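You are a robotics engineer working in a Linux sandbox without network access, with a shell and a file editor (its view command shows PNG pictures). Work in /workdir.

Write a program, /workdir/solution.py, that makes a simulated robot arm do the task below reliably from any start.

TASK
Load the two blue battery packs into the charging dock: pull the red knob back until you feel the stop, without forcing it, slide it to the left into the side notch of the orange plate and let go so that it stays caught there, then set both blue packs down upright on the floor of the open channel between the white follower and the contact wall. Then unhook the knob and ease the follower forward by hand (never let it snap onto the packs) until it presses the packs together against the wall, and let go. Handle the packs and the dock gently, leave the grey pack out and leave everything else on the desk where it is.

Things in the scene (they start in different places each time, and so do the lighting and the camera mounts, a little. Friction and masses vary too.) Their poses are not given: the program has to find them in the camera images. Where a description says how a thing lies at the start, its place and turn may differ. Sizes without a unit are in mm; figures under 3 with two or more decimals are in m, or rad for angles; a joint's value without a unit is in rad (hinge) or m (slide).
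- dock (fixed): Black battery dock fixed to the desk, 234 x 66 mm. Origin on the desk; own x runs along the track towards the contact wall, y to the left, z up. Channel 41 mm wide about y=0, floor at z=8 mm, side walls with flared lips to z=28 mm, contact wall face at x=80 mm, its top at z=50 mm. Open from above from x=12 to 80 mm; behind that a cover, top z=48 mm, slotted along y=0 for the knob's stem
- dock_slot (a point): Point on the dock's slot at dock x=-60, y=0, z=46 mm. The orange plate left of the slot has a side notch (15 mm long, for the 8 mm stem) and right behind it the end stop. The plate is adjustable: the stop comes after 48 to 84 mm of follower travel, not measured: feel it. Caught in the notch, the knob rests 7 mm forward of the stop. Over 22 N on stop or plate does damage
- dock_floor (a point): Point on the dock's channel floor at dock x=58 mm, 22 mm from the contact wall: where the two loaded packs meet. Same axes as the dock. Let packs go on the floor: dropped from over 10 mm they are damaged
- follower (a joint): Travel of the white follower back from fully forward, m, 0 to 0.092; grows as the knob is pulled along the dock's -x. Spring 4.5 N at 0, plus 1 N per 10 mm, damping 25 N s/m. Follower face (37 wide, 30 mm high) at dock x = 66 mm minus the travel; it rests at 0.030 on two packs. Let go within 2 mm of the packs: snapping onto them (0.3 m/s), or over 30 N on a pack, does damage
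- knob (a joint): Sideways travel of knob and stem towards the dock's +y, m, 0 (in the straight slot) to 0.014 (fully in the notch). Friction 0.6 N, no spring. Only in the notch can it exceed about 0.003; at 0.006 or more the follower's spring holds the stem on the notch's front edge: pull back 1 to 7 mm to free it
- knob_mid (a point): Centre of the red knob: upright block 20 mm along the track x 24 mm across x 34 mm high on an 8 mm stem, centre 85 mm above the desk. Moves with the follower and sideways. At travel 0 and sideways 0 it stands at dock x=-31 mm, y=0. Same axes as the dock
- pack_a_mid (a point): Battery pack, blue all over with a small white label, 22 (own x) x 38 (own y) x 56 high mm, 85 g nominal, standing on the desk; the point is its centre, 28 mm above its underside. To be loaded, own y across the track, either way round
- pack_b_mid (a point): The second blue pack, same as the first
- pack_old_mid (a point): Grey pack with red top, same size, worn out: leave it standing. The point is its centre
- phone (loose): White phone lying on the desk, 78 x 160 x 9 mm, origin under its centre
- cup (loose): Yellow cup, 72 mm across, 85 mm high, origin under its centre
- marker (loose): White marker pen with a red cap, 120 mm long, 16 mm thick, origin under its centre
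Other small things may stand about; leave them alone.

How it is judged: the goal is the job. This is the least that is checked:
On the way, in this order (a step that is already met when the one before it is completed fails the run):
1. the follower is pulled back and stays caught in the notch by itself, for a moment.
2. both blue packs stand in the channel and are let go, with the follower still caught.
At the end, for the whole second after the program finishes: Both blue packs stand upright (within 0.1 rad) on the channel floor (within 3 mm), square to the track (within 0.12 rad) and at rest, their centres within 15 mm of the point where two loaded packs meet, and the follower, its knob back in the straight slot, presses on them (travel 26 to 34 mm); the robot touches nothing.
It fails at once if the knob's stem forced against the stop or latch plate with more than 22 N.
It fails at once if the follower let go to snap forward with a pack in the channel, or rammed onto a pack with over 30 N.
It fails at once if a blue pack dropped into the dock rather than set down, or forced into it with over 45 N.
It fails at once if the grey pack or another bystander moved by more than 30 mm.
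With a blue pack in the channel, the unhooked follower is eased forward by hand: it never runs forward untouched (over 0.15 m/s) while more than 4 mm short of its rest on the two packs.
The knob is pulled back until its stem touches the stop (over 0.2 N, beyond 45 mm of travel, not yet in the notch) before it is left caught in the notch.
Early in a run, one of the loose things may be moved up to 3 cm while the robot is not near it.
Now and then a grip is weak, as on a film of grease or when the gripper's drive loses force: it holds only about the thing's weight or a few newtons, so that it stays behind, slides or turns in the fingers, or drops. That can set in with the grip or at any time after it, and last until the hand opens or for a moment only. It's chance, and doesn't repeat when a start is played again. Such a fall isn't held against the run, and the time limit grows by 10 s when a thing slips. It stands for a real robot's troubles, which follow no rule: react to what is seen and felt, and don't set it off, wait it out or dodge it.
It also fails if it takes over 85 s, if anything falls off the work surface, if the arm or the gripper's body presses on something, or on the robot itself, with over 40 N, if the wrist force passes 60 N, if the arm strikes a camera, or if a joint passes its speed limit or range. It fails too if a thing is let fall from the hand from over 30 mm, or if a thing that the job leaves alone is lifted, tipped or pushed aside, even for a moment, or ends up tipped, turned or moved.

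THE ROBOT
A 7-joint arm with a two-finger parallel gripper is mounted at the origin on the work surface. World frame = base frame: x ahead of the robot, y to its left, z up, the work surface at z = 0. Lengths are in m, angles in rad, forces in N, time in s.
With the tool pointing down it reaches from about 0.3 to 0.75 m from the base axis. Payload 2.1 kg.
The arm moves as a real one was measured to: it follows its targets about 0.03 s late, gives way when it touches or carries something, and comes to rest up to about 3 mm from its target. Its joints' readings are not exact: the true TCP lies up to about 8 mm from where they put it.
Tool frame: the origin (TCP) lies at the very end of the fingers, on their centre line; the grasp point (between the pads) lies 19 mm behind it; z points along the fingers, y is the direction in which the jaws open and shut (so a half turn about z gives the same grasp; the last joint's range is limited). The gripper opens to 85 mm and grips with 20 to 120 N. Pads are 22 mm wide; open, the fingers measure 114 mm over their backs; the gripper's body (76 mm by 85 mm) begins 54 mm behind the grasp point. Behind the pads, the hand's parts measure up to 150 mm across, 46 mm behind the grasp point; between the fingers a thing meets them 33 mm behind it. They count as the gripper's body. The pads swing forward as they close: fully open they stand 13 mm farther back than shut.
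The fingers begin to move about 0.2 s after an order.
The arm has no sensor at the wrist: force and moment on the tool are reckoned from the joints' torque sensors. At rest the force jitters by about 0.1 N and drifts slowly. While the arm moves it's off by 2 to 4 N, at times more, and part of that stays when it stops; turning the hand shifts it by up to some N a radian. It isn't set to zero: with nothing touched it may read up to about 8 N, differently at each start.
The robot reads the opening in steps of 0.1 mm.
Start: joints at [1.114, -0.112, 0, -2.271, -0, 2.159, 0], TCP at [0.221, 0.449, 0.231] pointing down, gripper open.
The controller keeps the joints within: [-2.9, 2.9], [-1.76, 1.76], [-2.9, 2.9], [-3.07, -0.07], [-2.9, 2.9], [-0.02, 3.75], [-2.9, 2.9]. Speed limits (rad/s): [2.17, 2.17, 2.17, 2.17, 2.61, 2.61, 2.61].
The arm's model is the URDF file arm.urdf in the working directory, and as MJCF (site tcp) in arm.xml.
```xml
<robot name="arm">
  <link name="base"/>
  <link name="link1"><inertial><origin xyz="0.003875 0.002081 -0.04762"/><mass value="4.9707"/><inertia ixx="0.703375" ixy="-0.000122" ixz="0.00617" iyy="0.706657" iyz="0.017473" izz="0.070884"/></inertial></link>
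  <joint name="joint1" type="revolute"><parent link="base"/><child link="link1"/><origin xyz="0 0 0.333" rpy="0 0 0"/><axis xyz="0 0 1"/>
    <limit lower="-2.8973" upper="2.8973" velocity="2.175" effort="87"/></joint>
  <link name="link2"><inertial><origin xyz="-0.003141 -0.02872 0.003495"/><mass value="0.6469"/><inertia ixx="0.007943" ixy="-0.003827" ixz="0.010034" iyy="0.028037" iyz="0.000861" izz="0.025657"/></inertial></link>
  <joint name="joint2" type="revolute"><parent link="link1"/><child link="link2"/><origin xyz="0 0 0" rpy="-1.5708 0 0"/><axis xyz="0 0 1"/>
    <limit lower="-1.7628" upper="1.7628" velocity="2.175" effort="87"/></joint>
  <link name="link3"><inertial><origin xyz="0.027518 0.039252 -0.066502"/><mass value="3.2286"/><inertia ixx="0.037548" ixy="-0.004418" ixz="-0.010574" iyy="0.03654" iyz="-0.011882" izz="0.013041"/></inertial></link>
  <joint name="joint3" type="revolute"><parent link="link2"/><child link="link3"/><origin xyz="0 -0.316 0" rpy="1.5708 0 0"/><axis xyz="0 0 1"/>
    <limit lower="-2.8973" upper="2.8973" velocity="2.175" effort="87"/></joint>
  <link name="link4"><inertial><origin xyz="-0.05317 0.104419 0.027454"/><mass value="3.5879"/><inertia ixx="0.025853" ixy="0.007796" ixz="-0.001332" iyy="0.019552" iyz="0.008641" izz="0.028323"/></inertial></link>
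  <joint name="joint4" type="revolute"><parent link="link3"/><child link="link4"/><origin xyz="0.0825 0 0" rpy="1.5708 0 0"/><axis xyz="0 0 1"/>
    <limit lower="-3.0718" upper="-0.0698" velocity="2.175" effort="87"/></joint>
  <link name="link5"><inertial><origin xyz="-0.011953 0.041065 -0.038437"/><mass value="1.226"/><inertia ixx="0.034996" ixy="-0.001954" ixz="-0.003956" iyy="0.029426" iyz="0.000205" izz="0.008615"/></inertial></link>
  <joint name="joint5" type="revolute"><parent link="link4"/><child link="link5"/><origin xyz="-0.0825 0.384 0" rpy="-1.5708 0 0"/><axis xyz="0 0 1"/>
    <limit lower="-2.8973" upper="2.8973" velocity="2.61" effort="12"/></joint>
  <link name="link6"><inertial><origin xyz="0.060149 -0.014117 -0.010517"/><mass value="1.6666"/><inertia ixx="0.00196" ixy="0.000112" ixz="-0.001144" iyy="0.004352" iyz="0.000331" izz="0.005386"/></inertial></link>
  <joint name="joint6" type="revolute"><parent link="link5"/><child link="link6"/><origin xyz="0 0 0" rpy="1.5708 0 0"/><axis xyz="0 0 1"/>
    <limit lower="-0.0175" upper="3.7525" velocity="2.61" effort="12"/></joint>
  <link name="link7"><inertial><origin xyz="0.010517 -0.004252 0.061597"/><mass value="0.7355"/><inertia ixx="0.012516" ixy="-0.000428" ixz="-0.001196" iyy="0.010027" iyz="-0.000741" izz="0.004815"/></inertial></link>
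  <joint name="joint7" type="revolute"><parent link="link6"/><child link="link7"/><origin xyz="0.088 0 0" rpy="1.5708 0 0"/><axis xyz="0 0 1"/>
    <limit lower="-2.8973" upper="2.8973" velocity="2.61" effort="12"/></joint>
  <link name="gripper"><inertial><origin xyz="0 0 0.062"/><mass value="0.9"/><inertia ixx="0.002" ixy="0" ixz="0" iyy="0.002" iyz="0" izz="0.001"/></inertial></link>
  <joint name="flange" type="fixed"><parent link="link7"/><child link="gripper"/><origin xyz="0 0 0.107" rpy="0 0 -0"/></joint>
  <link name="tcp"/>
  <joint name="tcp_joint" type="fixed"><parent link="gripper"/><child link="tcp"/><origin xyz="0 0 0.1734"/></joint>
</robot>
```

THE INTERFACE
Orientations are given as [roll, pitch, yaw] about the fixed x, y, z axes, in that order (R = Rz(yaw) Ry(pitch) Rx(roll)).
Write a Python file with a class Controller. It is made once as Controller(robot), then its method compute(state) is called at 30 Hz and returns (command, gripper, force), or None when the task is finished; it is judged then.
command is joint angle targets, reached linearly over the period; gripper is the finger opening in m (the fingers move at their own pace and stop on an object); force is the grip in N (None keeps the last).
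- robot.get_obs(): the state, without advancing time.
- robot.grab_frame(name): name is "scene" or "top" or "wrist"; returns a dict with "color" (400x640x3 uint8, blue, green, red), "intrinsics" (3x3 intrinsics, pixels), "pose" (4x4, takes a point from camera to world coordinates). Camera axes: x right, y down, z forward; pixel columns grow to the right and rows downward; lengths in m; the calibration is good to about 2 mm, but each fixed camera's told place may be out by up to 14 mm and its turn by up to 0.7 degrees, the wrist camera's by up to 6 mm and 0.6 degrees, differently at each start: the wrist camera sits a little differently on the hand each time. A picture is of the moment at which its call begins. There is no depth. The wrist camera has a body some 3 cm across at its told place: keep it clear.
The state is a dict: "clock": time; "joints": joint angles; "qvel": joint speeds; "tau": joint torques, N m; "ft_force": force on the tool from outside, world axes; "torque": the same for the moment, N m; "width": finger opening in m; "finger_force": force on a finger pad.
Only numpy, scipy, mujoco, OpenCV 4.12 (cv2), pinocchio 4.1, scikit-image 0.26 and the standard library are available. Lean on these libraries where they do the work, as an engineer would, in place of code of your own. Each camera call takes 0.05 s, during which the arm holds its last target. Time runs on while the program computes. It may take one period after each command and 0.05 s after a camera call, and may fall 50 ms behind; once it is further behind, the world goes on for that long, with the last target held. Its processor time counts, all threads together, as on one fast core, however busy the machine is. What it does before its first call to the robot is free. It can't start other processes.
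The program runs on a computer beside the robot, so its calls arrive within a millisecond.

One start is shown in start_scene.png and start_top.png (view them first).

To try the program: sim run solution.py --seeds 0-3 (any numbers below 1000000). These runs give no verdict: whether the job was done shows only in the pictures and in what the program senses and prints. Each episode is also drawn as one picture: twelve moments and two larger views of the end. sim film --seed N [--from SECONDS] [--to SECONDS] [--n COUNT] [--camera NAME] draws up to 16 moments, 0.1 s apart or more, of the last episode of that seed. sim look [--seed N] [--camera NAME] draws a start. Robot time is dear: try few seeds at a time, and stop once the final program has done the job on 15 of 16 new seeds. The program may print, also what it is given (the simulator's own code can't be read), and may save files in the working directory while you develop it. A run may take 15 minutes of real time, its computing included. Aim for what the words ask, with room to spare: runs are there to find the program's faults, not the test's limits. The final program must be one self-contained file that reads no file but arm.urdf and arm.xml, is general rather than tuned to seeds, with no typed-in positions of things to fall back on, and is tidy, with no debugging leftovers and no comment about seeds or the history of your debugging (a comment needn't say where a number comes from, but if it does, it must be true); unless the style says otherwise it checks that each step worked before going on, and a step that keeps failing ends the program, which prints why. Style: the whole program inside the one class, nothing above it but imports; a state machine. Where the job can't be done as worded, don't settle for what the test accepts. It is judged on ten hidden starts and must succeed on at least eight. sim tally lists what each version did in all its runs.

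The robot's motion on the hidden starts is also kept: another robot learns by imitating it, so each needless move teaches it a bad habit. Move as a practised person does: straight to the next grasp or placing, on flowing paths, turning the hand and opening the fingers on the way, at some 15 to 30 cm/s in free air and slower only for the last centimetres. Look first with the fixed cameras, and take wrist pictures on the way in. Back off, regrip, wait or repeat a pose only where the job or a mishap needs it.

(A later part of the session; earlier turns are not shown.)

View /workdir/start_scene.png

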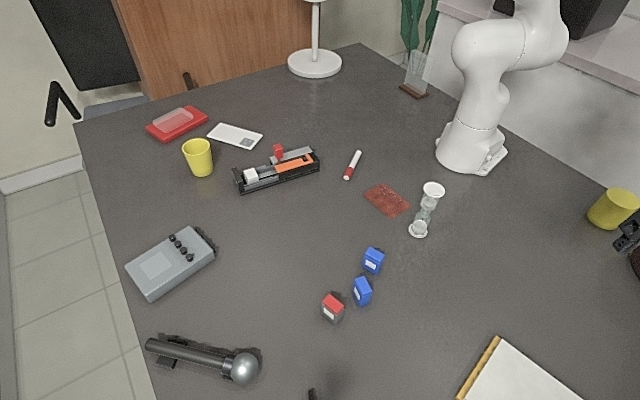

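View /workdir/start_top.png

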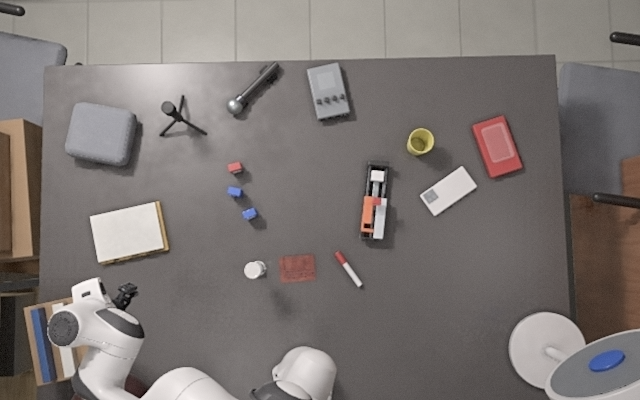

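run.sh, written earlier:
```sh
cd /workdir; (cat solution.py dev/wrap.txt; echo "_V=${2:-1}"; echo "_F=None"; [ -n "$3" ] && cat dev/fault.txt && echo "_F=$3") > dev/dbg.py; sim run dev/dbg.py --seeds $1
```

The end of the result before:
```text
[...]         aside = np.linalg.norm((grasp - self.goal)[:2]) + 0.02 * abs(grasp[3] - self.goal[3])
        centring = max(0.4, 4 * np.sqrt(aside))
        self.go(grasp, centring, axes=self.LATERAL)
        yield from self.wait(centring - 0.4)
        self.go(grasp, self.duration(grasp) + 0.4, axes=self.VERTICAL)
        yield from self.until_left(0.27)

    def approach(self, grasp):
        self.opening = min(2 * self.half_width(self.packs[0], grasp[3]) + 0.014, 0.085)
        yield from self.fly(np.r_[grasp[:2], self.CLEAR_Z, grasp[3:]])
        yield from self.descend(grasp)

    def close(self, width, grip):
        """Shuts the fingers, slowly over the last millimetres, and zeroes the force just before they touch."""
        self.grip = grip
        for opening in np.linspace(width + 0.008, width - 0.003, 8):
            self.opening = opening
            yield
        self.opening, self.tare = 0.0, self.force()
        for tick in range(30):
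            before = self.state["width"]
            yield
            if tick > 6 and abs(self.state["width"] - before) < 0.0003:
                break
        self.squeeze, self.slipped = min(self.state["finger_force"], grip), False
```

```bash
cd /workdir && ls dev data | head -120; ls pics | head -30; cat dev/run.sh
```

```text
data:
probe2.pkl
run0.pkl
run1.pkl
run10.pkl
run11.pkl
run12.pkl
run13.pkl
run14.pkl
run15.pkl
run16.pkl
run17.pkl
run18.pkl
run19.pkl
run2.pkl
run20.pkl
run21.pkl
run3.pkl
run4.pkl
run5.pkl
run6.pkl
run7.pkl
run8.pkl
run9.pkl
start0.pkl

dev:
ba.py
calib.py
calib2.py
calib3.py
dbg.py
ed.py
edit1.py
fault.txt
off.py
off2.py
plot.py
probe.py
probe2.py
run.sh
show.py
stop.py
t.py
tab.py
vis.py
wrap.txt
film_15_5.png
film_15_6.png
film_15_7.png
film_15_8.png
film_17_10.png
film_17_9.png
film_18_11.png
film_19_12.png
film_20_13.png
film_21_12.png
film_22_14.png
film_23_15.png
film_24_12.png
film_25_16.png
film_26_17.png
film_27_12.png
film_28_59.png
film_2_0.png
film_32_100.png
film_32_101.png
film_32_102.png
film_32_103.png
film_3_0.png
film_7_1.png
film_7_2.png
film_7_3.png
film_7_4.png
look_1.png
look_10.png
look_11.png
cd /workdir; (cat solution.py dev/wrap.txt; echo "_V=${2:-1}"; echo "_F=None"; [ -n "$3" ] && cat dev/fault.txt && echo "_F=$3") > dev/dbg.py; sim run dev/dbg.py --seeds $1
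```

```bash
cd /workdir && ls pics | wc -l; ls pics | tail -80 | tr '\n' ' '; cat dev/off.py | head -50; python -c "
import cv2;print(cv2.imread('pics/look_10.png').shape)"; cat dev/wrap.txt
```

View /workdir/pics/look_10.png

```text
98
film_32_100.png film_32_101.png film_32_102.png film_32_103.png film_3_0.png film_7_1.png film_7_2.png film_7_3.png film_7_4.png look_1.png look_10.png look_11.png look_12.png look_13.png look_14.png look_15.png look_16.png look_17.png look_18.png look_19.png look_2.png look_20.png look_21.png look_22.png look_23.png look_24.png look_25.png look_26.png look_27.png look_28.png look_29.png look_3.png look_30.png look_31.png look_32.png look_33.png look_34.png look_35.png look_36.png look_37.png look_38.png look_39.png look_4.png look_40.png look_41.png look_42.png look_43.png look_44.png look_45.png look_46.png look_47.png look_48.png look_49.png look_5.png look_50.png look_51.png look_52.png look_53.png look_54.png look_55.png look_56.png look_57.png look_58.png look_59.png look_6.png look_60.png look_61.png look_62.png look_63.png look_64.png look_65.png look_7.png look_8.png look_9.png m.png m2.png m3.png p.png p2.png part_0_10.png import sys,pickle,time; sys.path.insert(0,'.')
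from solution import *
np.set_printoptions(precision=1,suppress=True,linewidth=200)
d=pickle.load(open('data/start0.pkl','rb')); log,pics=pickle.load(open('data/probe2.pkl','rb'))
class R:
    def get_obs(s): return s.st
    def grab_frame(s,n): return s.f
r=R(); c=Controller(r); r.st=d['st']; r.f=d['top']
def run(g):
    t=time.process_time()
    try:
        while 1: next(g)
    except StopIteration as e: print('ms',round((time.process_time()-t)*1e3)); return e.value
print(run(c.survey()),c.x[19:23]*1e3,[c.at_pack(p,0)*1e3 for p in c.packs])
P={t:(f,st) for t,f,st in pics}
for t in ('moving','h','j','c'):
    r.f,r.st=P[t]; v=c.picture()
    if t=='moving': print(c.find_dock(v),c.x[19:23]*1e3)
    run(c.fit(v,c.DOCK_PARTS,(10,5,2.5))); print(t,c.inliers,c.x[:25]*1e3)
c.packs.sort(key=lambda p:p.translation[0])
for t in 'ij':
    r.f,r.st=P[t]; run(c.look_at_pack()); print(c.inliers,c.x[25:]*1e3,c.at_pack(c.packs[0],0)*1e3)
(400, 640, 3)


import pickle as _pk, time as _t, os as _os, traceback as _tb
_Base = Controller
class Controller(_Base):
    def __init__(s, robot):
        super().__init__(robot); s._log=[]; s._pics=[]; s._ev=[]; s._name=None
        np.set_printoptions(precision=1,suppress=True,linewidth=200)
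    def _dump(s):
        k=len([f for f in _os.listdir('/workdir/data') if f.startswith('run')])
        for p in s._pics:
            p['told']=p['told'].homogeneous
            if 'mount' in p: p['mount']=p['mount'].homogeneous
        _pk.dump((s._log,s._pics,s._ev),open(f'/workdir/data/run{k}.pkl','wb')); print('log',k,'final',s.x[22:25]*1e3,'max cpu ms',round(max(l['cpu'] for l in s._log[10:] or s._log)*1e3))
    def picture(s,name='wrist'):
        v=super().picture(name); v['t']=s.state['clock']; v['x0']=s.x.copy(); v['id']=len(s._pics); s._pics.append(v); return v
    def edges(s,view,part,pose,reach):
        r=super().edges(view,part,pose,reach); view.setdefault('marks',{})[part]=s.project(view,pose,r[0]); return r
    def fit(s,view,needed,*a,**k):
        r=yield from super().fit(view,needed,*a,**k); x=s.x*1e3
        view['x1']=s.x.copy()
        if _V>0 or not r: print(f"  {view['t']:.1f} pic{view['id']} ok={bool(r)} {[int(i) for i in view['inliers'].values()]} stop/trav/side {x[22:25]}", f"pack {x[25:31]}" if 'pack' in needed else f'mount {x[7:10]}')
        return r
    def lower(s,*a,**k):
        r=yield from super().lower(*a,**k); print(f"  {s.state['clock']:.1f} lowered {r*1e3:.1f}"); return r
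    def match_any_pose(s,sights):
        p,r=yield from super().match_any_pose(sights)
        print(f"  {s.state['clock']:.1f} match n={len(sights)} resting={r}", None if p is None else (s.dock().actInv(p.translation)*1e3, (p.rotation[2]*100).round())); return p,r
    def top_end_up(s,sights,pack):
        p,l=super().top_end_up(sights,pack); print('    labelled',l,(p.rotation[:,2]*100).round()); return p,l
    def compute(s,st):
        t0=_t.process_time()
        try: r=super().compute(st)
        except Exception:
            print(_tb.format_exc()); r=None
        n=s.step.__name__
        if n!=s._name: s._name=n; s._ev.append((st['clock'],n))
        s._log.append(dict(st=st,cmd=s.pose.copy(),hand=s.trail[-1],dock=s.x[19:22].copy(),cpu=_t.process_time()-t0,open=s.opening,grip=s.grip))
        if s.grip==s.FIRM_GRIP and s._log[-2]['grip']!=s.grip: print(f"  DIP {st['clock']:.2f} {n} ff {st['finger_force']:.1f}")
        if r is not None and _F: r=_F(s,st,n,r)
        if st['clock']>84: r=None
        if r is None:
            s._d=1; print(' '.join(f'{n}@{t:.1f}' for t,n in s._ev)); s._dump()
        return r
```

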